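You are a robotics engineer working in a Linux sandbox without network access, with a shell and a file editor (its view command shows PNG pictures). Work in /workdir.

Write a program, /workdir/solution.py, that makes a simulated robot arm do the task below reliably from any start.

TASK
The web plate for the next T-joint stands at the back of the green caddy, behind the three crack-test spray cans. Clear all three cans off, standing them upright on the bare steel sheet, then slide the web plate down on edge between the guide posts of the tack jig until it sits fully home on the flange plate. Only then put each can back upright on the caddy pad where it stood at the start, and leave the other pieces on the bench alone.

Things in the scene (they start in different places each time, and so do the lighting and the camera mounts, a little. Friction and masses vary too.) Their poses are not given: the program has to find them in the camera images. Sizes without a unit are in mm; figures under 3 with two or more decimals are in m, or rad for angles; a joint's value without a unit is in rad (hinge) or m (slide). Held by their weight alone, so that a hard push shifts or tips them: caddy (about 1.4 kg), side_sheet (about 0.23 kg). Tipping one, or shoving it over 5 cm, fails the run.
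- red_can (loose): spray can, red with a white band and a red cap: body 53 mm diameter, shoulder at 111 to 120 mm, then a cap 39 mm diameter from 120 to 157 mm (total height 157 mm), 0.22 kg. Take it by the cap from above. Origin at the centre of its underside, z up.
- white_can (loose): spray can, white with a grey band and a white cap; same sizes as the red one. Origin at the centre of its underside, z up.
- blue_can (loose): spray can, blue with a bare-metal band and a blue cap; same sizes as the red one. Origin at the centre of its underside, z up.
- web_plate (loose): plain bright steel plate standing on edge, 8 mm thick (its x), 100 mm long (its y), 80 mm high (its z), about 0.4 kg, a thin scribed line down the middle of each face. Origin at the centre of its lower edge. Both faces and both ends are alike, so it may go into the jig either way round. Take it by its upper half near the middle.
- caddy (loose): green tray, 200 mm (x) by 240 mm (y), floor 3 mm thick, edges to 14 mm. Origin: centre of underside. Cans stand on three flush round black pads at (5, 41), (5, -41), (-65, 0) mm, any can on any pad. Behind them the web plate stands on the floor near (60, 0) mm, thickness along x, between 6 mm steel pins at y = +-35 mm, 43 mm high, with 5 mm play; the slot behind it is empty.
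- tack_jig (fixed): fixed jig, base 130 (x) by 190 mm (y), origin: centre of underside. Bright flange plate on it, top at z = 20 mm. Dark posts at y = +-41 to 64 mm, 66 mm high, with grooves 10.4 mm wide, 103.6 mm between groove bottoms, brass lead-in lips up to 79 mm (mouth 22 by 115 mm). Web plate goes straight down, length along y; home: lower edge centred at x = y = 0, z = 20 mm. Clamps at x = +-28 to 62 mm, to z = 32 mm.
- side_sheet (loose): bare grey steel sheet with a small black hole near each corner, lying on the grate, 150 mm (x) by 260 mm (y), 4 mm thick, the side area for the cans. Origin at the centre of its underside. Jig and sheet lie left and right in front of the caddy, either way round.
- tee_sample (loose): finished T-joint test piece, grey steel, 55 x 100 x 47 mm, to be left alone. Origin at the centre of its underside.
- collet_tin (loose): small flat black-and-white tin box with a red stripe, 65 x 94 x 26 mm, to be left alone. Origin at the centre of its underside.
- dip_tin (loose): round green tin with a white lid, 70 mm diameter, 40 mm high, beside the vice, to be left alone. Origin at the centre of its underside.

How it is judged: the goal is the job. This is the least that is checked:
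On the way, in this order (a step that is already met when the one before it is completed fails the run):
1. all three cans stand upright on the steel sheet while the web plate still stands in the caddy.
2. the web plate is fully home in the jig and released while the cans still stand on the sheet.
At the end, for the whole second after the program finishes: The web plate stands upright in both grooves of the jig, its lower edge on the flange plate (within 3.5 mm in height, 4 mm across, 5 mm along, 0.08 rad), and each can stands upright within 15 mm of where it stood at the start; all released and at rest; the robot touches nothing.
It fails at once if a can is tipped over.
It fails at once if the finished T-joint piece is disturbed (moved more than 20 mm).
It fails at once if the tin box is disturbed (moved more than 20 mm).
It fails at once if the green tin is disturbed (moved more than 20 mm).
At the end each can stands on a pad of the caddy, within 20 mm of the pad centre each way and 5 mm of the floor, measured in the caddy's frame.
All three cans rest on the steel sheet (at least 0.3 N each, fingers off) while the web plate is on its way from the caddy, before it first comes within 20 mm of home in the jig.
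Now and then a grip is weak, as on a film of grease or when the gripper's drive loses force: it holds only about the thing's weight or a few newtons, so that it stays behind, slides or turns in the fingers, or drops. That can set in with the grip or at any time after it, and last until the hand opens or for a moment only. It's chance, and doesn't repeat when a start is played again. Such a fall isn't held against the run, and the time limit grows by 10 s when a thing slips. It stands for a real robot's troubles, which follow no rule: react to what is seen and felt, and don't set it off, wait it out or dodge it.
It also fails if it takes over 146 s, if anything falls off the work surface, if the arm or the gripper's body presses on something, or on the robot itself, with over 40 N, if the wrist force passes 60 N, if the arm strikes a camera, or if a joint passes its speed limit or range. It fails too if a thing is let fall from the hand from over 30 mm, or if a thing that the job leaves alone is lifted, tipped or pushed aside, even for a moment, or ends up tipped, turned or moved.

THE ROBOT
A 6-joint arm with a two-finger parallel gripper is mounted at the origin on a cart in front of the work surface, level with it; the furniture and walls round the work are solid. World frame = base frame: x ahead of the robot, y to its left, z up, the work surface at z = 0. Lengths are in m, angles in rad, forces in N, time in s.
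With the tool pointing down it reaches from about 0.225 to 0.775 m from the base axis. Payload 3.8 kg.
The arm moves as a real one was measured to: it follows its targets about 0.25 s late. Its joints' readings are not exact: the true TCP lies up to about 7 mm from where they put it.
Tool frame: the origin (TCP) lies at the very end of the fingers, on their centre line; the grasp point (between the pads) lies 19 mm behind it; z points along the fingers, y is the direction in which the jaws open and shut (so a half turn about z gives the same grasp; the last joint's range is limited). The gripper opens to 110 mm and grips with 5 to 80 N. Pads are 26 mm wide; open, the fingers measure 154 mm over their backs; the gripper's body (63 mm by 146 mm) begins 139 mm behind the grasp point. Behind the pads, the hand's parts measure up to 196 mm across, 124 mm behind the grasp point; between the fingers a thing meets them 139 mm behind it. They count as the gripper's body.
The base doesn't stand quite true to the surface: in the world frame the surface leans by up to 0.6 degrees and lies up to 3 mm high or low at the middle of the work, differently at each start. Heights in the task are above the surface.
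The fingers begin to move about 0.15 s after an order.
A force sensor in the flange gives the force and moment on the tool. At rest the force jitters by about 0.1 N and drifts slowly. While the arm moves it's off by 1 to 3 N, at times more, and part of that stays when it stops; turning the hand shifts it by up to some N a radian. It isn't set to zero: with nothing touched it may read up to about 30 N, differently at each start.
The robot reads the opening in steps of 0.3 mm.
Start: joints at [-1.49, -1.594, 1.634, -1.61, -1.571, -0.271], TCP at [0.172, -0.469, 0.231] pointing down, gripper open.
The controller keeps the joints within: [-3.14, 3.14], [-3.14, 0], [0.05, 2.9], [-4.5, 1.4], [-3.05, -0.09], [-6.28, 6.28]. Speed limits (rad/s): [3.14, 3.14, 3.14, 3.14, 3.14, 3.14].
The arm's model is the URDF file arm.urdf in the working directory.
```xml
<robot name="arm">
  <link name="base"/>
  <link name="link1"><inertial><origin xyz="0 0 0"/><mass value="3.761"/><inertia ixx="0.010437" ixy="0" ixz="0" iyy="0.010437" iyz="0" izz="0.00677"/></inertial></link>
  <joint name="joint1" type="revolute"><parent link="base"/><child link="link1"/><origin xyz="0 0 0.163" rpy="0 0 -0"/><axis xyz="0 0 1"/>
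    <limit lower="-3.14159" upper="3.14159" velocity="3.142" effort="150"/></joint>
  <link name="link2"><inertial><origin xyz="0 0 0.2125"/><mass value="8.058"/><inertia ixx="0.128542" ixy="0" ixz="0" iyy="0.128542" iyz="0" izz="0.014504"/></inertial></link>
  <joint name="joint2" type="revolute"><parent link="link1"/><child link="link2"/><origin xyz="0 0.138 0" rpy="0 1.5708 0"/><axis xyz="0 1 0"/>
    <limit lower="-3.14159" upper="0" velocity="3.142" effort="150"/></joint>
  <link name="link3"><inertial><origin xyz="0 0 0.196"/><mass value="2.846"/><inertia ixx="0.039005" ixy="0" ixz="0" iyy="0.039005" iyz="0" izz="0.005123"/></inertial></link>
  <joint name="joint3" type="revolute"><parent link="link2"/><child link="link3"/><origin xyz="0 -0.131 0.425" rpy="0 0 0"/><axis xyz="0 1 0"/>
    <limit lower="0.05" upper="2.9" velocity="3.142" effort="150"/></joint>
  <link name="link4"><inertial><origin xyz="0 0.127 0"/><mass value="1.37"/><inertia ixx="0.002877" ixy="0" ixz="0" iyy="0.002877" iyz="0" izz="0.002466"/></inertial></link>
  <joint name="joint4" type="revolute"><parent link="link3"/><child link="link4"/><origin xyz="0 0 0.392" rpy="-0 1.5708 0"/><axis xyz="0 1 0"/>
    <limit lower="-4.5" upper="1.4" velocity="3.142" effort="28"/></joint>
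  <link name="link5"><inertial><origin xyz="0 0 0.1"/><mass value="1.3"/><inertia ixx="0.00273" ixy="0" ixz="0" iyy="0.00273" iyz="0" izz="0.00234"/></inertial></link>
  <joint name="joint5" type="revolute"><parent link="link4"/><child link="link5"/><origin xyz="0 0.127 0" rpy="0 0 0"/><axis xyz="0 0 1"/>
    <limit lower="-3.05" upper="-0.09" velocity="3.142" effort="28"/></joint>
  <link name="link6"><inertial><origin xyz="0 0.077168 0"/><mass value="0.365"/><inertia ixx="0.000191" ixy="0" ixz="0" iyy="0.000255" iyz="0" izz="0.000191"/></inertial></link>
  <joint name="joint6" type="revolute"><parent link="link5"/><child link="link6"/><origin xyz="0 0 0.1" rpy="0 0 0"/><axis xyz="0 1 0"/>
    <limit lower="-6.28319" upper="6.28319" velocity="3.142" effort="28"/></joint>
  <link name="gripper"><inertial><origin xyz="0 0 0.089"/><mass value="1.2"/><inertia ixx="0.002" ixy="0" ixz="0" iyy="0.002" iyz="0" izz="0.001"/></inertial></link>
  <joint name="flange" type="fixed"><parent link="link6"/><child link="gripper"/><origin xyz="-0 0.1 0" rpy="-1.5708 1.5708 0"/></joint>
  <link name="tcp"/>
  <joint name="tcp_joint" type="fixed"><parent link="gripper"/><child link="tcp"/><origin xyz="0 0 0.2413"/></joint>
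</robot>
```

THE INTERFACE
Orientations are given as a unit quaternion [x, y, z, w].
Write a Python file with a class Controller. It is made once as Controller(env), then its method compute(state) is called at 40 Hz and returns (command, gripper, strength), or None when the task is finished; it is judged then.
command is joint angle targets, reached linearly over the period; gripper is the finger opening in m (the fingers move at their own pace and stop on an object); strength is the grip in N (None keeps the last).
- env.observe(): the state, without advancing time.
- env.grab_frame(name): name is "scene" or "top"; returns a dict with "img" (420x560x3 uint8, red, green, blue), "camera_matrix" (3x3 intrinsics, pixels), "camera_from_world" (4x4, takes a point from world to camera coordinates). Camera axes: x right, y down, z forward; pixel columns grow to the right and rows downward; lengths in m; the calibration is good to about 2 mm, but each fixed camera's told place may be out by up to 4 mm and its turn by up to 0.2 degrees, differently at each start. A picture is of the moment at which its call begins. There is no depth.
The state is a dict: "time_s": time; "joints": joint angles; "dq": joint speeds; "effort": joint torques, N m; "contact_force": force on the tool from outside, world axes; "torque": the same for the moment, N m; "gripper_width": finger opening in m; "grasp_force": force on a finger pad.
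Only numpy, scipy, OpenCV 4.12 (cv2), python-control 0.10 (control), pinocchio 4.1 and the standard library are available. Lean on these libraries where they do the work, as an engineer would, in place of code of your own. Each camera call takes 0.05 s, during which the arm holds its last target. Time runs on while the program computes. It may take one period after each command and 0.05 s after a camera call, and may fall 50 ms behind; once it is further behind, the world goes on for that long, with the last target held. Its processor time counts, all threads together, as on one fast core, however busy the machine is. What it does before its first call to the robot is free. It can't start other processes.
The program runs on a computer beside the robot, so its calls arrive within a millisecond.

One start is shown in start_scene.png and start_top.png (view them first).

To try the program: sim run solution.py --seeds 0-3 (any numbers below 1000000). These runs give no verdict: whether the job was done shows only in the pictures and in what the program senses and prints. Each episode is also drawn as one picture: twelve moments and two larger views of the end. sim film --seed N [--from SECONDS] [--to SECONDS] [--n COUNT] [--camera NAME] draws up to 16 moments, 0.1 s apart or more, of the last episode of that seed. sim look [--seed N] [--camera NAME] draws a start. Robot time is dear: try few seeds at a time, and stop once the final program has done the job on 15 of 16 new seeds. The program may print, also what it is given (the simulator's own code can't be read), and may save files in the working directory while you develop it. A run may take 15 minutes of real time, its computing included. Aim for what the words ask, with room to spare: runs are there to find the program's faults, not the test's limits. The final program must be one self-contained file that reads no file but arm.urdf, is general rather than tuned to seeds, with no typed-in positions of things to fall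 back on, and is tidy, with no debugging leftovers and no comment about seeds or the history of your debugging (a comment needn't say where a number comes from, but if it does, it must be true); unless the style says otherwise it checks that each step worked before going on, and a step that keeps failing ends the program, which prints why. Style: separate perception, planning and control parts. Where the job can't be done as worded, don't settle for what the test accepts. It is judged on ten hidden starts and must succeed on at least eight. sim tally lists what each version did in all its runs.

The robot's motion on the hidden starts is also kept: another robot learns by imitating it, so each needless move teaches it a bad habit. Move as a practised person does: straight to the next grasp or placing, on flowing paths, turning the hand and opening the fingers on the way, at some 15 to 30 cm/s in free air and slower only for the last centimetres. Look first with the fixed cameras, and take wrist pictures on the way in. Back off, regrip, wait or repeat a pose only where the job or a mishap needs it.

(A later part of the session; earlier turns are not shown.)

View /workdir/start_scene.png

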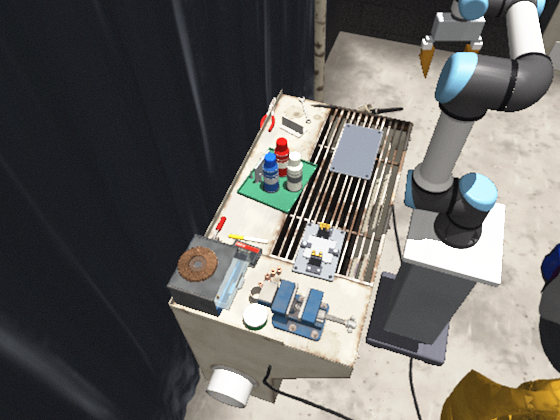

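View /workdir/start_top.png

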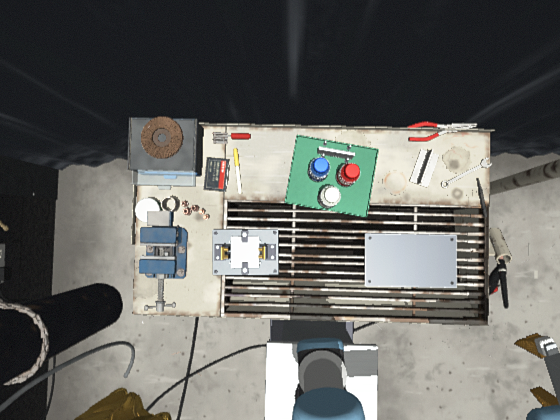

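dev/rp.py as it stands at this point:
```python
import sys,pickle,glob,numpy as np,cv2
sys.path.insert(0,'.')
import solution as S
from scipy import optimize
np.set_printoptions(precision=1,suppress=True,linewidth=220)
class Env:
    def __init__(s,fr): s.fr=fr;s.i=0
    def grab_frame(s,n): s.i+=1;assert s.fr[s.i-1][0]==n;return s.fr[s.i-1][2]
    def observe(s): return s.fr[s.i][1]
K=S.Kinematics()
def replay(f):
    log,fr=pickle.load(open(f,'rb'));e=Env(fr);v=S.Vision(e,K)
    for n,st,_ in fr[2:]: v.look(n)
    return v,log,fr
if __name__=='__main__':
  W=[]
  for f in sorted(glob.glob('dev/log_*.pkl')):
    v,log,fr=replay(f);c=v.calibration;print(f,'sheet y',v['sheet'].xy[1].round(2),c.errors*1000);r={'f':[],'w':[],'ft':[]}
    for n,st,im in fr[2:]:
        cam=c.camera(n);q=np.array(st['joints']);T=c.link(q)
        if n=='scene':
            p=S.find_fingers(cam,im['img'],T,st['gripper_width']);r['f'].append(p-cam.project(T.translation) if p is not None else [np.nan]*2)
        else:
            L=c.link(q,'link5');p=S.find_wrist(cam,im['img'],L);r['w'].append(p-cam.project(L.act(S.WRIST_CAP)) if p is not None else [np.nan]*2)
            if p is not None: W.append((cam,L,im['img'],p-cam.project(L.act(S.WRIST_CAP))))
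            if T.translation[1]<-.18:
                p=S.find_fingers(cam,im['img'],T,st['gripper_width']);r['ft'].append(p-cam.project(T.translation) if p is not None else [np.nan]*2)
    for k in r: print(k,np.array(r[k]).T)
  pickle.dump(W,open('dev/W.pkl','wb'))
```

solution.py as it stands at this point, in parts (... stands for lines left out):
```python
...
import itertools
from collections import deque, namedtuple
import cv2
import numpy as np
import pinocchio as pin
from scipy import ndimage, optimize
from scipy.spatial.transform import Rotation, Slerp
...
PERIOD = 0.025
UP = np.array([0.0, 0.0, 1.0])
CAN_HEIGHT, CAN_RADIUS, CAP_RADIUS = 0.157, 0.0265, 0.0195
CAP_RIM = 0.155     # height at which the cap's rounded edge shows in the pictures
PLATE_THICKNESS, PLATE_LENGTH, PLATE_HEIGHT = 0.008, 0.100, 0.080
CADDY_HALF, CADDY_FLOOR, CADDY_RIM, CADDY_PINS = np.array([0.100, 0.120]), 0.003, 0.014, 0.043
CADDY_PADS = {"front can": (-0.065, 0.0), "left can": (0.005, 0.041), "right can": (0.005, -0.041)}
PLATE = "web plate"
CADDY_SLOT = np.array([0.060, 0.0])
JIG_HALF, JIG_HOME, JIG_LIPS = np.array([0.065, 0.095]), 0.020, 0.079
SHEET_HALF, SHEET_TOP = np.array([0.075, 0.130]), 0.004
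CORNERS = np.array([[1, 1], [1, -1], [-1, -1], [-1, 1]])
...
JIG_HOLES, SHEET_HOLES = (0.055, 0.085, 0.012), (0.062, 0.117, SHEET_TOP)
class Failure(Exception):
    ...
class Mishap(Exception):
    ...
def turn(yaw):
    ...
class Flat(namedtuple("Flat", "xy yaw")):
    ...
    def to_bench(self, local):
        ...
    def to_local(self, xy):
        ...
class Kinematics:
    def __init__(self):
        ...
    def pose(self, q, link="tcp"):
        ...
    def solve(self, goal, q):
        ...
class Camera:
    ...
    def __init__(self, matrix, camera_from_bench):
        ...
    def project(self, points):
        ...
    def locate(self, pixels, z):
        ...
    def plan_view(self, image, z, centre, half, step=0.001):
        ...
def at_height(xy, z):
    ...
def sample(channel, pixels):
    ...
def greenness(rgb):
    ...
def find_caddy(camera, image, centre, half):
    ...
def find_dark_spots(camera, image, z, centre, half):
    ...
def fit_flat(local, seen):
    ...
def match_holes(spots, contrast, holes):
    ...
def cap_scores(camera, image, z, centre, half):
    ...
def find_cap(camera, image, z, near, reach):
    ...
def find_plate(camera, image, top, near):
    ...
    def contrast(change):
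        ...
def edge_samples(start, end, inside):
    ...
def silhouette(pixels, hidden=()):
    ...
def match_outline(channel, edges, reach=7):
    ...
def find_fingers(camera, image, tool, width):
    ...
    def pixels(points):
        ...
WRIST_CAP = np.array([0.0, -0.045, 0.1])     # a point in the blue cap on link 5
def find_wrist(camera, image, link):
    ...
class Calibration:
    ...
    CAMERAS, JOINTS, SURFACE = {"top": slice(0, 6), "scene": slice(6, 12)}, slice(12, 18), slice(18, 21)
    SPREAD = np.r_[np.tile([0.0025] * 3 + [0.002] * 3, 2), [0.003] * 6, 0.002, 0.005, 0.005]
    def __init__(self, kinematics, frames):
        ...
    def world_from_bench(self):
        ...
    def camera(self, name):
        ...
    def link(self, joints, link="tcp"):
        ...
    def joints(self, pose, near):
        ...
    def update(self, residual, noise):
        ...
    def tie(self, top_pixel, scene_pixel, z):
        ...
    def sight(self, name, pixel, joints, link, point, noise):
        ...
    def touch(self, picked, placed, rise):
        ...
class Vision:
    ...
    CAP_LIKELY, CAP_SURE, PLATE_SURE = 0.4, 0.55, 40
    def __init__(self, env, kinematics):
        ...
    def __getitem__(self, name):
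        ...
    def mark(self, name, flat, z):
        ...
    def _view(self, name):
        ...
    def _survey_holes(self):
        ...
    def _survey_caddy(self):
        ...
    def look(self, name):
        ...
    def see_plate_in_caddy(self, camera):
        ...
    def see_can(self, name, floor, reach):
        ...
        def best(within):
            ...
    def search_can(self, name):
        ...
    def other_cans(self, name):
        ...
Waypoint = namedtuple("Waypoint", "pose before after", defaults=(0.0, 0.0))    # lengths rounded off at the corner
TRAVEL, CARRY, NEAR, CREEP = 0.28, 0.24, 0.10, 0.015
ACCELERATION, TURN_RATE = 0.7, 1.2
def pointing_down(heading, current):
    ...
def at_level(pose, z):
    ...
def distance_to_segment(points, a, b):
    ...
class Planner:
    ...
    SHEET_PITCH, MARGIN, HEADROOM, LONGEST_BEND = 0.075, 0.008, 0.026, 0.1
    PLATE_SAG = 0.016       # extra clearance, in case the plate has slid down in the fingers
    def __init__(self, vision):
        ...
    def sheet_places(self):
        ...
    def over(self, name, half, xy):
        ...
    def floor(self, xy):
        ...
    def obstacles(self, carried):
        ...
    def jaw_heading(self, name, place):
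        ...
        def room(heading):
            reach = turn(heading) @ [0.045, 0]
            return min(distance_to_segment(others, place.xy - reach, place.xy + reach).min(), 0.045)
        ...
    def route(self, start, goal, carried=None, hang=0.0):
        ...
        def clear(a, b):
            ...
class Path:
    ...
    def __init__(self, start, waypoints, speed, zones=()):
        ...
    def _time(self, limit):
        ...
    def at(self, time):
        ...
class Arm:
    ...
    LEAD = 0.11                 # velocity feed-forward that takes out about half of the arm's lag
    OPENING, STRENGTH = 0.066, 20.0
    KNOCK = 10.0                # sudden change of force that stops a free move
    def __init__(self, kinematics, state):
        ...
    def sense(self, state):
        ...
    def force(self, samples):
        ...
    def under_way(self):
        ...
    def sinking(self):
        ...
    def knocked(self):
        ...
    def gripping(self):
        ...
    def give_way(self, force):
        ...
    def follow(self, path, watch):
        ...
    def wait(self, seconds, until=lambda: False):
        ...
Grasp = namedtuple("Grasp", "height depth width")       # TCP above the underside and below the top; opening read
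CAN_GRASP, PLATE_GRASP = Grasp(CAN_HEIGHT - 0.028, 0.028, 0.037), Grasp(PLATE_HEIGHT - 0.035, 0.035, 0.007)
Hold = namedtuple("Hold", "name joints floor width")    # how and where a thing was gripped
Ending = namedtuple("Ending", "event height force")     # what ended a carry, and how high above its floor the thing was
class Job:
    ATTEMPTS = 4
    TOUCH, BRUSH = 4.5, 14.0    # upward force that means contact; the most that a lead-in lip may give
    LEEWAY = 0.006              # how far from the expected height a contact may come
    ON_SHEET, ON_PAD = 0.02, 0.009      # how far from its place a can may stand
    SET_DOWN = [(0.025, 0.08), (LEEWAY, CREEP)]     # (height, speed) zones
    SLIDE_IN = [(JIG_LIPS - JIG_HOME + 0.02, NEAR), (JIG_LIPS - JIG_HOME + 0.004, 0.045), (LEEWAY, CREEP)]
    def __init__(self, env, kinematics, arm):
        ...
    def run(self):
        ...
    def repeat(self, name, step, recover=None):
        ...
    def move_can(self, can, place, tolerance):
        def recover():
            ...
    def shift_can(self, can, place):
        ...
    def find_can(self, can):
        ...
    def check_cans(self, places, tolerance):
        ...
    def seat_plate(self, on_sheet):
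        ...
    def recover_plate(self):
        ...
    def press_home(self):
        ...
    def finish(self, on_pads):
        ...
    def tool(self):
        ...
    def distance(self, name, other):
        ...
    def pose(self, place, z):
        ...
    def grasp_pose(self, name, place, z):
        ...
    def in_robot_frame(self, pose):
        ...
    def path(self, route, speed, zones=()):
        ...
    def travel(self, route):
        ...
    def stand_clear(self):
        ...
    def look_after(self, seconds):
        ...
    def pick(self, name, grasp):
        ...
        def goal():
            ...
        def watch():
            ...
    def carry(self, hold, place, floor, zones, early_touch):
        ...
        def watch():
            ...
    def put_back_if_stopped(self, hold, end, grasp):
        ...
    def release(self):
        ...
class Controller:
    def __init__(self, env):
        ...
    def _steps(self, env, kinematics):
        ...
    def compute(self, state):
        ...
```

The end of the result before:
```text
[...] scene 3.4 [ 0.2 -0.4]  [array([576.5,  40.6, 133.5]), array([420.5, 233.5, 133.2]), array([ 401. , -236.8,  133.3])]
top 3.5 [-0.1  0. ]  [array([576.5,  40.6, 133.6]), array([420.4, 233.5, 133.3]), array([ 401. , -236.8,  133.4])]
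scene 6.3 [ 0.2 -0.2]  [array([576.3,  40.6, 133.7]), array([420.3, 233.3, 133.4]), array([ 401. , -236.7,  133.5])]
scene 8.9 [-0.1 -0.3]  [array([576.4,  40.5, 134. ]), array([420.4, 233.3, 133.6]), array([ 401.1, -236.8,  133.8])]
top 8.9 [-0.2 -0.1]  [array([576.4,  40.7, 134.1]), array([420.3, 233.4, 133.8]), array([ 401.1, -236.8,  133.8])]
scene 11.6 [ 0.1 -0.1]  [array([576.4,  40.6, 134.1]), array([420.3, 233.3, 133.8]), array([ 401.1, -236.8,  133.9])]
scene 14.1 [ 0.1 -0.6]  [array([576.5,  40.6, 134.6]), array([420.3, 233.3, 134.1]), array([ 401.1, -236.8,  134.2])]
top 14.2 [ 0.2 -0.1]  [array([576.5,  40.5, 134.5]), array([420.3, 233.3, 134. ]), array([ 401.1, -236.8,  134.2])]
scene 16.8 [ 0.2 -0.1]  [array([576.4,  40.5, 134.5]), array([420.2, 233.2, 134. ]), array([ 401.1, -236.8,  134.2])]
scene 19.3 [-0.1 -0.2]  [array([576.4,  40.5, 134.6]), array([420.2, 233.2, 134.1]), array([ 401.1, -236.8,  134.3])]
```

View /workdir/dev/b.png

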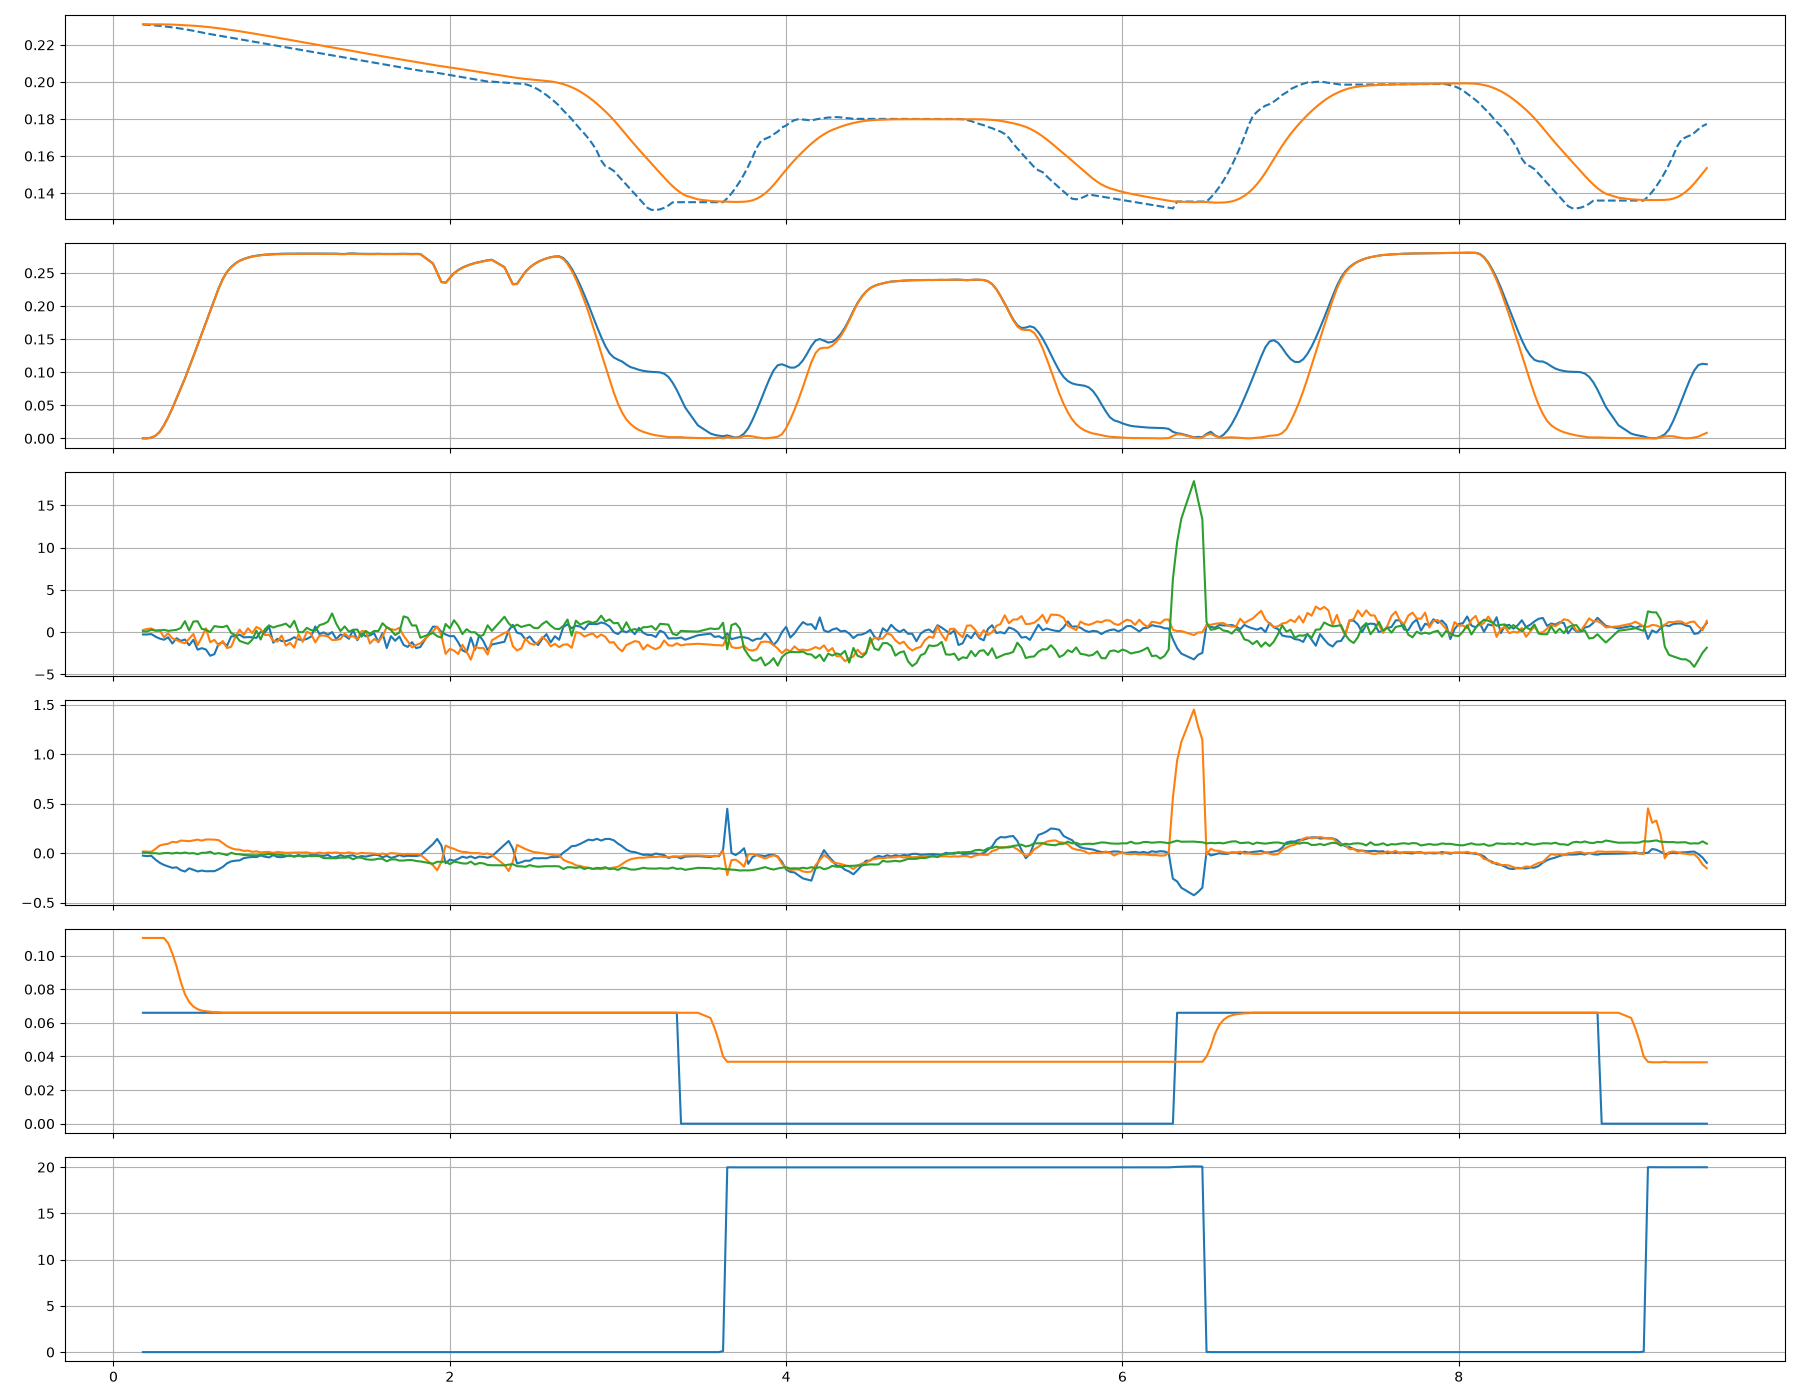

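```bash
cd /workdir; cat > dev/q.py <<'E'
from rp import *
v,log,fr=replay('dev/log_4519_1006.pkl');c=v.calibration
print([1000*(v['caddy'].to_local(v[n,'start'].xy)) for n in S.CADDY_PADS],v['caddy'].yaw,1000*v['front can'].xy)
for l in log[::12][:26]:
    T=c.link(l[0]['joints']);print('%.2f'%l[0]['time_s'],1000*T.translation,'%.2f'%np.arctan2(T.rotation[1,1],T.rotation[0,1]))
ims=[]
for i in(4,6,7,13):
    n,st,f=fr[i];cam=c.camera(n);p=c.link(fr[min(i,6)][1]['joints']).translation[:2]
    im=cam.plan_view(f['img'],.158,p,.09,.0004)[0].astype('u1')[::-1,::-1].copy();cv2.circle(im,(225,225),49,(255,0,255));ims.append(im)
cv2.imwrite('dev/a.png',np.hstack(ims)[...,::-1])
E
python dev/q.py
```

View /workdir/dev/a.png

```text
[array([-63.1,   3.9]), array([ 6. , 41.3]), array([  6.3, -40.8])] -0.1479875216455238 [574.5  42.7]
0.00 [ 173.6 -467.5  226.3] 0.35
0.45 [ 179.5 -459.9  225.6] 0.36
0.75 [ 217.6 -412.5  222.6] 0.40
1.05 [ 268.6 -347.5  218. ] 0.48
1.35 [ 319.8 -281.6  213.2] 0.57
1.65 [ 370.9 -215.8  208.4] 0.65
2.00 [ 427.9 -141.8  203.1] 0.75
2.35 [485.1 -70.4 198. ] 0.85
2.65 [533.6 -10.5 194.4] 0.93
2.95 [570.3  36.6 176.7] 1.02
3.25 [574.6  42.9 145.7] 1.03
3.65 [574.6  43.2 130.2] 1.03
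3.95 [574.4  43.3 141.9] 1.03
4.25 [563.2  63.  167.9] 1.03
4.55 [534.6 111.6 174.5] 0.84
4.85 [498.3 172.7 174.8] 0.56
5.15 [461.5 234.3 174.7] 0.29
5.45 [430.3 285.9 169.6] -0.01
5.75 [416.3 308.2 148.5] -0.13
6.05 [415.3 309.2 134.5] -0.15
6.35 [415.6 309.5 130.2] -0.15
6.70 [415.3 309.3 132.1] -0.15
7.00 [416.6 309.1 166.7] -0.15
7.30 [444.3 281.1 189.9] -0.15
7.60 [500.6 223.7 193.4] -0.15
7.90 [558.8 163.6 193.8] -0.15
```

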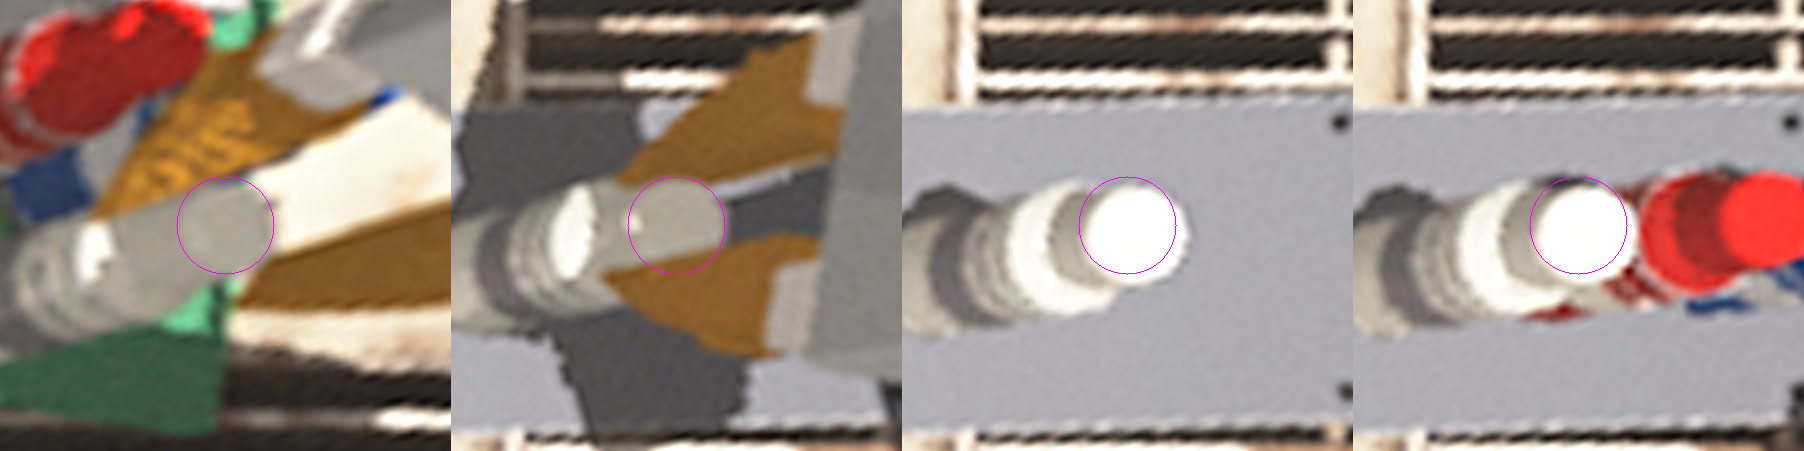

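```bash
cd /workdir; sed -i 's/place.xy + reach).min(), 0.045)/place.xy + reach).min(), 0.038)/' solution.py; cat -n solution.py | sed -n 1,560p
```

```bash
cd /workdir; awk 'length>120{print FILENAME":"NR": "$0}' solution.py; wc -l solution.py; python -m pyflakes solution.py 2>&1 | head
```

```text
     1	"""Clear three spray cans off the caddy, seat the web plate in the tack jig, put the cans back.
     2	
     3	Parts: kinematics, perception (detectors, self-calibration, bench map), planning (routes and timed
     4	paths), control (arm and gripper) and the job that ties them together.
     5	Units are m, rad, N and s. The "bench frame" is the world frame tilted and raised onto the work
     6	surface; the "robot frame" is where the joint readings put the tool.
     7	"""
     8	import itertools
     9	from collections import deque, namedtuple
    10	
    11	import cv2
    12	import numpy as np
    13	import pinocchio as pin
    14	from scipy import ndimage, optimize
    15	from scipy.spatial.transform import Rotation, Slerp
    16	
    17	cv2.setNumThreads(1)
    18	
    19	PERIOD = 0.025
    20	UP = np.array([0.0, 0.0, 1.0])
    21	
    22	CAN_HEIGHT, CAN_RADIUS, CAP_RADIUS = 0.157, 0.0265, 0.0195
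    23	CAP_RIM = 0.155     # height at which the cap's rounded edge shows in the pictures
    24	PLATE_THICKNESS, PLATE_LENGTH, PLATE_HEIGHT = 0.008, 0.100, 0.080
    25	CADDY_HALF, CADDY_FLOOR, CADDY_RIM, CADDY_PINS = np.array([0.100, 0.120]), 0.003, 0.014, 0.043
    26	CADDY_PADS = {"front can": (-0.065, 0.0), "left can": (0.005, 0.041), "right can": (0.005, -0.041)}
    27	PLATE = "web plate"
    28	CADDY_SLOT = np.array([0.060, 0.0])
    29	JIG_HALF, JIG_HOME, JIG_LIPS = np.array([0.065, 0.095]), 0.020, 0.079
    30	SHEET_HALF, SHEET_TOP = np.array([0.075, 0.130]), 0.004
    31	CORNERS = np.array([[1, 1], [1, -1], [-1, -1], [-1, 1]])
    32	# Corner holes (x, y, z), as measured in the camera pictures.
    33	JIG_HOLES, SHEET_HOLES = (0.055, 0.085, 0.012), (0.062, 0.117, SHEET_TOP)
    34	
    35	
    36	class Failure(Exception):
    37	    """The job cannot go on."""
    38	
    39	
    40	class Mishap(Exception):
    41	    """A step went wrong and may be tried again."""
    42	
    43	
    44	def turn(yaw):
    45	    return np.array([[np.cos(yaw), -np.sin(yaw)], [np.sin(yaw), np.cos(yaw)]])
    46	
    47	
    48	class Flat(namedtuple("Flat", "xy yaw")):
    49	    """Position and heading on the bench."""
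    50	
    51	    def to_bench(self, local):
    52	        return self.xy + np.asarray(local) @ turn(self.yaw).T
    53	
    54	    def to_local(self, xy):
    55	        return (np.asarray(xy) - self.xy) @ turn(self.yaw)
    56	
    57	
    58	# ---------------------------------------------------------------------------------- kinematics
    59	
    60	class Kinematics:
    61	    def __init__(self):
    62	        self.model = pin.buildModelFromUrdf("arm.urdf")
    63	        self.data = self.model.createData()
    64	        self.tcp = self.model.getFrameId("tcp")
    65	
    66	    def pose(self, q, link="tcp"):
    67	        pin.framesForwardKinematics(self.model, self.data, q)
    68	        return self.data.oMf[self.model.getFrameId(link)].copy()
    69	
    70	    def solve(self, goal, q):
    71	        """Joint angles for a tool pose, on the same branch as q."""
    72	        for _ in range(40):
    73	            now = self.pose(q)
    74	            error = np.r_[goal.translation - now.translation, pin.log3(goal.rotation @ now.rotation.T)]
    75	            if np.abs(error).max() < 1e-6:
    76	                return q
    77	            jacobian = pin.computeFrameJacobian(self.model, self.data, q, self.tcp, pin.LOCAL_WORLD_ALIGNED)
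    78	            step = np.linalg.lstsq(jacobian, error, rcond=1e-4)[0]
    79	            q = q + step * min(1.0, 0.3 / np.abs(step).max())
    80	        raise Failure(f"the point {np.round(goal.translation, 3)} is out of reach")
    81	
    82	
    83	# ---------------------------------------------------------------------------------- perception
    84	
    85	class Camera:
    86	    """Pinhole camera placed in the bench frame."""
    87	
    88	    def __init__(self, matrix, camera_from_bench):
    89	        self.projection = matrix @ camera_from_bench[:3]
    90	        self.eye = -camera_from_bench[:3, :3].T @ camera_from_bench[:3, 3]
    91	
    92	    def project(self, points):
    93	        uvw = np.asarray(points) @ self.projection[:, :3].T + self.projection[:, 3]
    94	        return uvw[..., :2] / uvw[..., 2:]
    95	
    96	    def locate(self, pixels, z):
    97	        """Where the rays through pixels meet the level z, as xy."""
    98	        pixels = np.asarray(pixels)
    99	        rays = np.insert(pixels, 2, 1.0, axis=-1) @ np.linalg.inv(self.projection[:, :3]).T
   100	        return self.eye[:2] + rays[..., :2] * (z - self.eye[2]) / rays[..., 2:]
   101	
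   102	    def plan_view(self, image, z, centre, half, step=0.001):
   103	        """The picture resampled on the level z (rows along x, columns along y), and its first xy."""
   104	        count = np.round(np.broadcast_to(half, 2) / step).astype(int)
   105	        origin = centre - count * step
   106	        warp = self.projection @ np.array([[0, step, origin[0]], [step, 0, origin[1]], [0, 0, z], [0, 0, 1]])
   107	        size = tuple(int(n) for n in 2 * count[::-1] + 1)
   108	        view = cv2.warpPerspective(image, warp, size, flags=cv2.INTER_CUBIC | cv2.WARP_INVERSE_MAP)
   109	        return view.astype(np.float32), origin
   110	
   111	
   112	def at_height(xy, z):
   113	    return np.insert(np.asarray(xy, float), 2, z, axis=-1)
   114	
   115	
   116	def sample(channel, pixels):
   117	    return ndimage.map_coordinates(channel, [pixels[..., 1], pixels[..., 0]], order=1, mode="nearest")
   118	
   119	
   120	def greenness(rgb):
   121	    red, green, blue = np.moveaxis(rgb, -1, 0)
   122	    return (green - np.maximum(red, blue)) / (green + 15)
   123	
   124	
   125	def find_caddy(camera, image, centre, half):
   126	    view, origin = camera.plan_view(image, CADDY_RIM, centre, half, 0.002)
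   127	    mask = cv2.morphologyEx((greenness(view) > 0.1).astype(np.uint8), cv2.MORPH_CLOSE, np.ones((3, 3)))
   128	    for contour in cv2.findContours(mask, cv2.RETR_EXTERNAL, cv2.CHAIN_APPROX_SIMPLE)[0]:
   129	        box = origin + 0.002 * cv2.boxPoints(cv2.minAreaRect(contour))[:, ::-1]
   130	        short, long = sorted([box[1] - box[0], box[2] - box[1]], key=np.linalg.norm)
   131	        if np.allclose([np.linalg.norm(short), np.linalg.norm(long)], 2 * CADDY_HALF, atol=0.02):
   132	            return Flat(box.mean(axis=0), np.arctan2(*(short * np.sign(short[0]))[::-1]))
   133	    raise Failure("the caddy is not in sight")
   134	
   135	
   136	def find_dark_spots(camera, image, z, centre, half):
   137	    """Small spots darker than everything round them: their xy and contrast."""
   138	    view, origin = camera.plan_view(image, z, centre, half)
   139	    grey = cv2.GaussianBlur(view.mean(axis=2), (0, 0), 1.2)
   140	    ring = cv2.erode(grey, cv2.circle(np.zeros((17, 17), np.uint8), (8, 8), 8, 1))
   141	    contrast = (ring - grey) / (ring + 20)
   142	    peaks = (contrast == cv2.dilate(contrast, np.ones((9, 9)))) & (contrast > 0.15)
   143	    spots = []
   144	    for i, j in np.argwhere(peaks[6:-6, 6:-6]) + 6:
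   145	        depth = np.clip(0.7 * ring[i, j] + 0.3 * grey[i, j] - grey[i - 6:i + 7, j - 6:j + 7], 0, None)
   146	        spots.append([*(origin + 0.001 * (np.add(ndimage.center_of_mass(depth), [i - 6, j - 6]))), contrast[i, j]])
   147	    spots = np.reshape(spots, (-1, 3))
   148	    return spots[:, :2], spots[:, 2]
   149	
   150	
   151	def fit_flat(local, seen):
   152	    """Rigid fit of points given in a thing's own frame to where they were seen."""
   153	    a, b = local - local.mean(axis=0), seen - seen.mean(axis=0)
   154	    yaw = np.arctan2(np.sum(a[:, 0] * b[:, 1] - a[:, 1] * b[:, 0]), np.sum(a * b))
   155	    return Flat(seen.mean(axis=0) - turn(yaw) @ local.mean(axis=0), yaw)
   156	
   157	
   158	def match_holes(spots, contrast, holes):
   159	    """The best rectangle of corner holes among the spots: (own-frame xy, seen xy), or None."""
   160	    local, best, best_score = CORNERS * holes[:2], None, 0.0
   161	    span = spots[:, None] - spots[None]
   162	    pairs = (np.abs(np.linalg.norm(span, axis=2) - 2 * holes[1]) < 0.005) & (span[..., 1] > np.abs(span[..., 0]))
   163	    for pair, side in itertools.product(np.argwhere(pairs), ([0, 1], [3, 2])):
   164	        gaps = np.linalg.norm(fit_flat(local[side], spots[pair]).to_bench(local)[:, None] - spots, axis=2)
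   165	        found, nearest = gaps.min(axis=1) < 0.004, gaps.argmin(axis=1)
   166	        score = contrast[nearest[found]].sum()
   167	        if found.sum() >= 3 and score > best_score:
   168	            best, best_score = (local[found], spots[nearest[found]]), score
   169	    return best
   170	
   171	
   172	def cap_scores(camera, image, z, centre, half):
   173	    """Millimetre map of how well the edges on the level z make a cap-sized circle (0..1), and its first xy."""
   174	    margin = 26
   175	    view, origin = camera.plan_view(image, z, centre, np.add(half, 0.001 * margin))
   176	    view = cv2.GaussianBlur(view, (0, 0), 1.0)
   177	    gx, gy = cv2.Sobel(view, -1, 0, 1, scale=1 / 8), cv2.Sobel(view, -1, 1, 0, scale=1 / 8)
   178	    power = (gx ** 2 + gy ** 2).sum(axis=2)
   179	    weight = 1 / (power + 4 * np.sqrt(power) + 1)
   180	    x, y = np.mgrid[-margin:margin + 1, -margin:margin + 1]
   181	    ring = np.exp(-0.5 * (np.hypot(x, y) - 1000 * CAP_RADIUS) ** 2)
   182	    double = 2 * np.arctan2(y, x)       # doubled angles: a cap may be lighter or darker than its ground
   183	    score = sum(cv2.filter2D(field.sum(axis=2) * weight, -1, ring * wave / ring.sum())
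   184	                for field, wave in ((gx ** 2 - gy ** 2, np.cos(double)), (2 * gx * gy, np.sin(double))))
   185	    score *= cv2.blur(view.max(axis=2), (21, 21)) > 90      # the caddy's black pads are round too
   186	    return score[margin:-margin, margin:-margin], origin + 0.001 * margin
   187	
   188	
   189	def find_cap(camera, image, z, near, reach):
   190	    """The best cap within reach of a point: its xy and its score."""
   191	    score, origin = cap_scores(camera, image, z, near, reach)
   192	    peak = np.unravel_index(score.argmax(), score.shape)
   193	    hill = np.clip(score - score[peak] + 0.07, 0, None)
   194	    labels = ndimage.label(hill)[0]
   195	    return origin + 0.001 * np.array(ndimage.center_of_mass(hill, labels, labels[peak])), score[peak]
   196	
   197	
   198	def find_plate(camera, image, top, near):
   199	    """The bright upper edge of the standing plate near a guess: its Flat and its contrast."""
   200	    bright = cv2.GaussianBlur(image.min(axis=2).astype(np.float32), (0, 0), 0.5)
   201	    along, across = np.linspace(-0.046, 0.046, 24), np.linspace(-0.002, 0.002, 3)
   202	    sides = np.array([[s * PLATE_THICKNESS / 2, y] for s in (1, -1) for y in along])
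   203	    ends = np.array([[x, s * PLATE_LENGTH / 2] for s in (1, -1) for x in across])
   204	    edge = np.vstack([sides, ends])
   205	    out = 0.002 * np.vstack([np.sign(sides) * [1, 0], np.sign(ends) * [0, 1]])
   206	
   207	    def contrast(change):
   208	        flat = Flat(near.to_bench(0.001 * change[:2]), near.yaw + 0.02 * change[2])
   209	        inner, outer = (sample(bright, camera.project(at_height(flat.to_bench(p), top))) for p in (edge - out, edge + out))
   210	        step = inner - outer
   211	        return 0.75 * step[:len(sides)].mean() + 0.25 * step[len(sides):].mean()
   212	
   213	    start = max((np.array([x, y, 0.0]) for x in range(-8, 9, 2) for y in range(-15, 16, 3)), key=contrast)
   214	    fit = optimize.minimize(lambda c: -contrast(c), start, method="Nelder-Mead", options=dict(
   215	        xatol=0.1, fatol=0.1, initial_simplex=start + np.vstack([np.zeros(3), np.eye(3)])))
   216	    return Flat(near.to_bench(0.001 * fit.x[:2]), near.yaw + 0.02 * fit.x[2]), -fit.fun
   217	
   218	
   219	def edge_samples(start, end, inside):
   220	    """Rows of (u, v, outward normal, length) along a straight edge in the picture."""
   221	    length = np.linalg.norm(end - start)
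   222	    normal = (end - start)[::-1] * [1, -1] / length
   223	    count = int(length) + 1
   224	    points = start + np.outer((np.arange(count) + 0.5) / count, end - start)
   225	    return np.c_[points, np.tile([*normal * np.sign(normal @ (start - inside)), length / count], (count, 1))]
   226	
   227	
   228	def silhouette(pixels, hidden=()):
   229	    """Edge samples round a convex body, leaving out edges between the `hidden` corners."""
   230	    hull = cv2.convexHull(pixels.astype(np.float32), returnPoints=False).ravel()
   231	    return np.vstack([edge_samples(pixels[i], pixels[j], pixels.mean(axis=0))
   232	                      for i, j in zip(hull, np.roll(hull, -1)) if not (i in hidden and j in hidden)])
   233	
   234	
   235	def match_outline(channel, edges, reach=7):
   236	    """The shift in pixels that lays an outline on a bright shape, and the contrast found there."""
   237	    channel = cv2.GaussianBlur(channel, (0, 0), 0.6)
   238	    shift = np.zeros(2)
   239	    for step, count in ((1.0, reach), (0.25, 3), (0.08, 2)):
   240	        shifts = shift + step * np.mgrid[-count:count + 1, -count:count + 1].reshape(2, -1).T
   241	        points = shifts[:, None] + edges[:, :2]
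   242	        steps = sample(channel, points - 0.7 * edges[:, 2:4]) - sample(channel, points + 0.7 * edges[:, 2:4])
   243	        contrast = np.average(steps, axis=1, weights=edges[:, 4])
   244	        shift = shifts[contrast.argmax()]
   245	    return shift, contrast.max()
   246	
   247	
   248	def find_fingers(camera, image, tool, width):
   249	    """The TCP's pixel, from the two orange wedges (shape measured in the pictures), or None."""
   250	    def pixels(points):
   251	        return camera.project(np.array(points) @ tool.rotation.T + tool.translation)
   252	
   253	    face, edges = 0.013 * np.sign(tool.actInv(camera.eye)[0]), []
   254	    for side in (1, -1):
   255	        wedge = [(0, -0.085), (0.0385, -0.085), (0, 0), (0.004, 0)]
   256	        edges.append(silhouette(pixels([[x, side * (width / 2 + y), z] for y, z in wedge for x in (0.013, -0.013)]), range(4)))
   257	        root = [(0.015, -0.120), (0.036, -0.120), (0.020, 0)]
   258	        edges.append(edge_samples(*pixels([[face, side * (width / 2 + y), z] for y, z in root])))
   259	    red, green, blue = cv2.split(image.astype(np.float32))
   260	    shift, contrast = match_outline(np.minimum(red - blue, 1.7 * (green - blue)), np.vstack(edges))
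   261	    return camera.project(tool.translation) + shift if contrast > 20 else None
   262	
   263	
   264	WRIST_CAP = np.array([0.0, -0.045, 0.1])     # a point in the blue cap on link 5
   265	
   266	
   267	def find_wrist(camera, image, link):
   268	    """The pixel of WRIST_CAP, from the cap's outline (shape measured in the pictures), or None."""
   269	    angle = np.linspace(0, 2 * np.pi, 24, endpoint=False)
   270	    x, z = np.cos(angle), np.sin(angle)
< truncated lines 271-311 >
...rrors = errors + nudge
   312	            columns.append((residual() - value) / 1e-5)
   313	        self.errors, jacobian = errors, np.array(columns).T
   314	        weight = np.linalg.inv(jacobian @ self.covariance @ jacobian.T + noise ** 2 * np.eye(len(value)))
   315	        if value @ weight @ value < 16:
   316	            gain = self.covariance @ jacobian.T @ weight
   317	            self.errors = errors - gain @ value
   318	            self.covariance = self.covariance - gain @ jacobian @ self.covariance
   319	
   320	    def tie(self, top_pixel, scene_pixel, z):
   321	        """Both cameras see the same point, at a known height."""
   322	        self.update(lambda: self.camera("scene").project(at_height(self.camera("top").locate(top_pixel, z), z)) - scene_pixel, 0.5)
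   323	
   324	    def sight(self, name, pixel, joints, link, point, noise):
   325	        """A camera sees a point on the arm."""
   326	        self.update(lambda: self.camera(name).project(self.link(joints, link).act(point)) - pixel, noise)
   327	
   328	    def touch(self, picked, placed, rise):
   329	        """A thing gripped at one set of joint readings met a floor `rise` higher at another."""
   330	        self.update(lambda: self.link(placed).translation[2:] - self.link(picked).translation[2:] - rise, 0.0007)
   331	
   332	
   333	class Vision:
   334	    """Finds the things on the bench. It keeps them as top-camera pixels, so they follow the calibration."""
   335	    CAP_LIKELY, CAP_SURE, PLATE_SURE = 0.4, 0.55, 40
   336	
   337	    def __init__(self, env, kinematics):
   338	        self.env, self.marks = env, {}
   339	        frames = {name: env.grab_frame(name) for name in ("top", "scene")}
   340	        self.calibration = Calibration(kinematics, frames)
   341	        self.images = {name: np.asarray(frame["img"]) for name, frame in frames.items()}
   342	        camera, image = self._view("top")
   343	        self.mark("caddy", find_caddy(camera, image, camera.eye[:2], (0.45, 0.6)), CADDY_RIM)
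   344	        self._survey_holes()
   345	        self._survey_caddy()
   346	
   347	    def __getitem__(self, name):
   348	        centre, ahead = self.calibration.camera("top").locate(*self.marks[name])
   349	        return Flat(centre, np.arctan2(*(ahead - centre)[::-1]))
   350	
   351	    def mark(self, name, flat, z):
   352	        self.marks[name] = self.calibration.camera("top").project(at_height(flat.to_bench([[0, 0], [0.05, 0]]), z)), z
   353	
   354	    def _view(self, name):
   355	        return self.calibration.camera(name), self.images[name]
   356	
   357	    def _survey_holes(self):
   358	        """Find the jig and the sheet, in front of the caddy, and tie the cameras together at their holes."""
   359	        (top, top_image), (scene, scene_image) = self._view("top"), self._view("scene")
   360	        spots, contrast = find_dark_spots(top, top_image, 0.0, self["caddy"].xy - [0.2, 0], (0.22, 0.55))
   361	        pixels, ties = top.project(at_height(spots, 0.0)), []
   362	        for name, holes in (("jig", JIG_HOLES), ("sheet", SHEET_HOLES)):
   363	            z = holes[2]
   364	            match = match_holes(top.locate(pixels, z), contrast, holes)
   365	            if match is None:
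   366	                raise Failure(f"the {name} is not in sight")
   367	            self.mark(name, fit_flat(*match), z)
   368	            for xy in match[1]:
   369	                others, strength = find_dark_spots(scene, scene_image, z, xy, 0.024)
   370	                if len(others) and strength.max() > 0.25:
   371	                    ties.append((top.project(at_height(xy, z)), scene.project(at_height(others[strength.argmax()], z)), z))
   372	        # The holes that agree best with the rest go in first, so that a false one is dropped.
   373	        gaps = np.array([top.locate(a, z) - scene.locate(b, z) for a, b, z in ties]).reshape(-1, 2)
   374	        for index in np.argsort(np.linalg.norm(gaps[:, None] - gaps, axis=2).sum(axis=1)):
   375	            self.calibration.tie(*ties[index])
   376	
   377	    def _survey_caddy(self):
   378	        z = CADDY_FLOOR + CAP_RIM
   379	        for name, pad in CADDY_PADS.items():
   380	            (top, top_image), (scene, scene_image) = self._view("top"), self._view("scene")
   381	            xy, score = find_cap(top, top_image, z, self["caddy"].to_bench(pad), 0.015)
   382	            if score < self.CAP_LIKELY:
   383	                raise Failure(f"the {name} is not on its pad")
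   384	            for key in (name, (name, "start")):
   385	                self.mark(key, Flat(xy, self["caddy"].yaw), z)
   386	            other, score = find_cap(scene, scene_image, z, xy, 0.008)
   387	            if score > self.CAP_LIKELY:
   388	                self.calibration.tie(top.project(at_height(xy, z)), scene.project(at_height(other, z)), z)
   389	        if not self.see_plate_in_caddy("top"):
   390	            raise Failure("the web plate is not in the caddy")
   391	        self.marks[PLATE, "start"] = self.marks[PLATE]
   392	
   393	    def look(self, name):
   394	        """Take a picture, and improve the calibration by what it shows of the arm."""
   395	        state = self.env.observe()
   396	        self.images[name] = np.asarray(self.env.grab_frame(name)["img"])
   397	        joints, calibration = np.array(state["joints"]), self.calibration
   398	        if name == "scene":
   399	            link, point, noise = "tcp", np.zeros(3), 0.35
   400	            pixel = find_fingers(*self._view(name), calibration.link(joints), state["gripper_width"])
   401	        else:
   402	            link, point, noise = "link5", WRIST_CAP, 0.5
   403	            pixel = find_wrist(*self._view(name), calibration.link(joints, link))
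   404	        if pixel is not None:
   405	            calibration.sight(name, pixel, joints, link, point, noise)
   406	
   407	    def see_plate_in_caddy(self, camera):
   408	        """Whether the last picture shows the plate standing in its slot; if so it is marked there."""
   409	        caddy, z = self["caddy"], CADDY_FLOOR + PLATE_HEIGHT
   410	        plate, contrast = find_plate(*self._view(camera), z, Flat(caddy.to_bench(CADDY_SLOT), caddy.yaw))
   411	        seen = contrast > self.PLATE_SURE and np.all(np.abs(caddy.to_local(plate.xy) - CADDY_SLOT) < (0.008, 0.03))
   412	        if seen:
   413	            self.mark(PLATE, plate, z)
   414	        return seen
   415	
   416	    def see_can(self, name, floor, reach):
   417	        """Whether either last picture shows a can standing near its mark, which is moved if clearly off."""
   418	        near, z = self[name], floor + CAP_RIM
   419	
   420	        def best(within):
   421	            return max((find_cap(*self._view(camera), z, near.xy, within) for camera in self.images), key=lambda cap: cap[1])
   422	
   423	        xy, score = best(reach)
   424	        if score < self.CAP_SURE or np.linalg.norm(self.other_cans(name) - xy, axis=1).min() < 1.5 * CAN_RADIUS:
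   425	            return best(0.003)[1] > self.CAP_LIKELY
   426	        if np.linalg.norm(xy - near.xy) > 0.006:
   427	            self.mark(name, Flat(xy, near.yaw), z)
   428	        return True
   429	
   430	    def search_can(self, name):
   431	        """Whether both cameras show a can standing anywhere in the work area; if so it is marked there."""
   432	        middle, z = np.mean([self[n].xy for n in ("caddy", "jig", "sheet")], axis=0), CADDY_FLOOR + CAP_RIM
   433	        (top, origin), (scene, _) = (cap_scores(*self._view(camera), z, middle, (0.3, 0.45)) for camera in ("top", "scene"))
   434	        score = np.minimum(top, cv2.dilate(scene, np.ones((9, 9))))
   435	        for other in self.other_cans(name):
   436	            cv2.circle(score, [int(v) for v in 1000 * (other - origin)[::-1]], 40, 0.0, -1)
   437	        seen = score.max() > self.CAP_LIKELY
   438	        if seen:
   439	            near = origin + 0.001 * np.array(np.unravel_index(score.argmax(), score.shape))
   440	            self.mark(name, Flat(find_cap(*self._view("top"), z, near, 0.006)[0], self["caddy"].yaw), z)
   441	        return seen
   442	
   443	    def other_cans(self, name):
   444	        return np.array([self[can].xy for can in CADDY_PADS if can != name])
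   445	
   446	
   447	# ------------------------------------------------------------------------------------ planning
   448	
   449	Waypoint = namedtuple("Waypoint", "pose before after", defaults=(0.0, 0.0))    # lengths rounded off at the corner
   450	TRAVEL, CARRY, NEAR, CREEP = 0.28, 0.24, 0.10, 0.015
   451	ACCELERATION, TURN_RATE = 0.7, 1.2
   452	
   453	
   454	def pointing_down(heading, current):
   455	    """Tool rotation with the jaws along a heading, whichever way round is nearer to `current`."""
   456	    jaws = np.array([np.cos(heading), np.sin(heading), 0.0])
   457	    jaws *= 1 if jaws @ current[:, 1] >= 0 else -1
   458	    return np.c_[np.cross(jaws, -UP), jaws, -UP]
   459	
   460	
   461	def at_level(pose, z):
   462	    return pin.SE3(pose.rotation, np.r_[pose.translation[:2], z])
   463	
   464	
   465	def distance_to_segment(points, a, b):
   466	    along = np.clip((points - a) @ (b - a) / max((b - a) @ (b - a), 1e-12), 0, 1)
   467	    return np.linalg.norm(points - a - np.outer(along, b - a), axis=1)
   468	
   469	
   470	class Planner:
   471	    """Chooses the order of the moves, the grasps and the routes, from where Vision has the things."""
   472	    SHEET_PITCH, MARGIN, HEADROOM, LONGEST_BEND = 0.075, 0.008, 0.026, 0.1
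   473	    PLATE_SAG = 0.016       # extra clearance, in case the plate has slid down in the fingers
   474	
   475	    def __init__(self, vision):
   476	        self.vision = vision
   477	
   478	    def sheet_places(self):
   479	        """Mark a place on the sheet for each can, in an order such that none has to pass another, out or back."""
   480	        vision = self.vision
   481	        sheet, caddy = vision["sheet"], vision["caddy"]
   482	        side = np.sign(sheet.xy[1] - caddy.xy[1])
   483	        cans = sorted(CADDY_PADS, key=lambda can: (CADDY_PADS[can][0], -side * CADDY_PADS[can][1]))
   484	        for can, across in zip(cans, (side, 0, -side)):
   485	            vision.mark((can, "sheet"), Flat(sheet.to_bench([0, across * self.SHEET_PITCH]), caddy.yaw), SHEET_TOP)
   486	        return {can: (can, "sheet") for can in cans}
   487	
   488	    def over(self, name, half, xy):
   489	        return np.all(np.abs(self.vision[name].to_local(xy)) < half)
   490	
   491	    def floor(self, xy):
   492	        for name, half, z in (("caddy", CADDY_HALF, CADDY_FLOOR), ("sheet", SHEET_HALF, SHEET_TOP), ("jig", JIG_HALF, JIG_HOLES[2])):
   493	            if self.over(name, half, xy):
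   494	                return z
   495	        return 0.0
   496	
   497	    def obstacles(self, carried):
   498	        """Upright cylinders as rows of x, y, radius, top."""
   499	        vision, row = self.vision, np.outer(np.linspace(-0.04, 0.04, 5), [0, 1])
   500	        discs = [[*vision["jig"].xy, 0.08, JIG_LIPS]]
   501	        discs += [[*xy, 0.012, CADDY_PINS] for xy in vision["caddy"].to_bench(CADDY_SLOT + row)]
   502	        discs += [[*vision[can].xy, CAN_RADIUS, self.floor(vision[can].xy) + CAN_HEIGHT] for can in CADDY_PADS if can != carried]
   503	        if carried != PLATE:
   504	            discs += [[*xy, 0.012, vision.marks[PLATE][1]] for xy in vision[PLATE].to_bench(row)]
   505	        return np.array(discs)
   506	
   507	    def jaw_heading(self, name, place):
   508	        """The heading nearest to the place's own at which the open fingers keep clear of the other cans."""
   509	        if name == PLATE:
   510	            return place.yaw
   511	        others = self.vision.other_cans(name)
   512	
   513	        def room(heading):
   514	            reach = turn(heading) @ [0.045, 0]
   515	            return min(distance_to_segment(others, place.xy - reach, place.xy + reach).min(), 0.038)
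   516	        return max(place.yaw + np.pi / 8 * np.array([0, 1, -1, 2, -2, 3, -3, 4]), key=room)
   517	
   518	    def route(self, start, goal, carried=None, hang=0.0):
   519	        """Waypoints up, across and down; `hang` is how far a carried thing reaches below the TCP."""
   520	        radius = {None: 0.06, PLATE: PLATE_LENGTH / 2}.get(carried, CAN_RADIUS) + self.MARGIN
   521	        discs = self.obstacles(carried)
   522	        hang += self.PLATE_SAG if carried == PLATE else 0.0
   523	
   524	        def clear(a, b):
   525	            near = distance_to_segment(discs[:, :2], a, b) < discs[:, 2] + radius
   526	            return discs[near, 3].max(initial=CADDY_RIM) + hang + self.MARGIN
   527	
   528	        a, b = start.translation[:2], goal.translation[:2]
   529	        distance = np.linalg.norm(b - a)
   530	        ahead = (b - a) * min(self.LONGEST_BEND / max(distance, 1e-6), 1)
   531	        level = clear(a, b) + min(self.HEADROOM, 0.3 * distance)
   532	        route = []
   533	        if start.translation[2] < level:
   534	            bend = level - max(clear(a, a + ahead), start.translation[2])
   535	            route.append(Waypoint(at_level(start, level), bend, min(3 * bend, self.LONGEST_BEND)))
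   536	        if goal.translation[2] < level:
   537	            bend = level - max(clear(b - ahead, b), goal.translation[2])
   538	            route.append(Waypoint(at_level(goal, level), min(3 * bend, self.LONGEST_BEND), bend))
   539	        return route + [Waypoint(goal)]
   540	
   541	
   542	class Path:
   543	    """Waypoints joined by straight legs and rounded corners, timed from rest to rest.
   544	
   545	    zones: (distance from the end, speed) pairs; each speed holds from there on, until the next.
   546	    """
   547	
   548	    def __init__(self, start, waypoints, speed, zones=()):
   549	        poses = [start] + [w.pose for w in waypoints]
   550	        knots = np.c_[[p.translation for p in poses], np.arange(len(poses))]     # x, y, z, leg number
   551	        legs = np.diff(knots, axis=0)
   552	        cuts = np.array([[0.0] + [w.after for w in waypoints[:-1]], [w.before for w in waypoints]]).T
   553	        cuts /= np.maximum(np.linalg.norm(legs[:, :3], axis=1), cuts.sum(axis=1) + 1e-6)[:, None]
   554	        t = np.linspace(0, 1, 40)[:, None]
   555	        corners = [knots[i] - (1 - t) ** 2 * cuts[i - 1, 1] * legs[i - 1] + t ** 2 * cuts[i, 0] * legs[i] for i in range(1, len(legs))]
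   556	        curve = np.vstack([knots[0], *corners, knots[-1]])
   557	        arc = np.r_[0, np.cumsum(np.linalg.norm(np.diff(curve[:, :3], axis=0), axis=1) + 1e-9)]
   558	        self.arc = np.linspace(0, arc[-1], max(int(arc[-1] / 0.001), 8))
   559	        self.points = np.array([np.interp(self.arc, arc, column) for column in curve.T]).T
   560	        self.rotations = Slerp(knots[:, 3], Rotation.from_matrix([p.rotation for p in poses]))
```

```text
solution.py:209:         inner, outer = (sample(bright, camera.project(at_height(flat.to_bench(p), top))) for p in (edge - out, edge + out))
solution.py:256:         edges.append(silhouette(pixels([[x, side * (width / 2 + y), z] for y, z in wedge for x in (0.013, -0.013)]), range(4)))
solution.py:271:     cap = WRIST_CAP + np.vstack([np.c_[0.039 * x, 0.0235 + 0.018 * z, 0.039 * z], np.c_[0.035 * x, np.full(24, -0.007), 0.035 * z]])
solution.py:285:         self.told = {name: (np.array(f["camera_matrix"]), np.array(f["camera_from_world"])) for name, f in frames.items()}
solution.py:297:         return Camera(matrix, pin.SE3(pin.exp3(error[3:]), error[:3]).homogeneous @ told @ self.world_from_bench().homogeneous)
solution.py:322:         self.update(lambda: self.camera("scene").project(at_height(self.camera("top").locate(top_pixel, z), z)) - scene_pixel, 0.5)
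solution.py:371:                     ties.append((top.project(at_height(xy, z)), scene.project(at_height(others[strength.argmax()], z)), z))
solution.py:421:             return max((find_cap(*self._view(camera), z, near.xy, within) for camera in self.images), key=lambda cap: cap[1])
solution.py:433:         (top, origin), (scene, _) = (cap_scores(*self._view(camera), z, middle, (0.3, 0.45)) for camera in ("top", "scene"))
solution.py:492:         for name, half, z in (("caddy", CADDY_HALF, CADDY_FLOOR), ("sheet", SHEET_HALF, SHEET_TOP), ("jig", JIG_HALF, JIG_HOLES[2])):
solution.py:502:         discs += [[*vision[can].xy, CAN_RADIUS, self.floor(vision[can].xy) + CAN_HEIGHT] for can in CADDY_PADS if can != carried]
solution.py:555:         corners = [knots[i] - (1 - t) ** 2 * cuts[i - 1, 1] * legs[i - 1] + t ** 2 * cuts[i, 0] * legs[i] for i in range(1, len(legs))]
solution.py:575:         square = np.minimum(np.minimum.accumulate(square - ramp) + ramp, np.minimum.accumulate((square + ramp)[::-1])[::-1] - ramp)
solution.py:717:         vision.mark(can, Flat(self.calibration.link(self.arm.joints).translation[:2], vision[place].yaw), floor + CAP_RIM)
solution.py:867:         """Carry the held thing to a place and lower it by feel; `early_touch` is the force that stops it on the way down.
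solution.py:880:             if np.linalg.norm(tool[:2] - origin[:2]) < 0.02 < np.linalg.norm(place.xy - origin[:2]) and not arm.gripping():
936 solution.py
```

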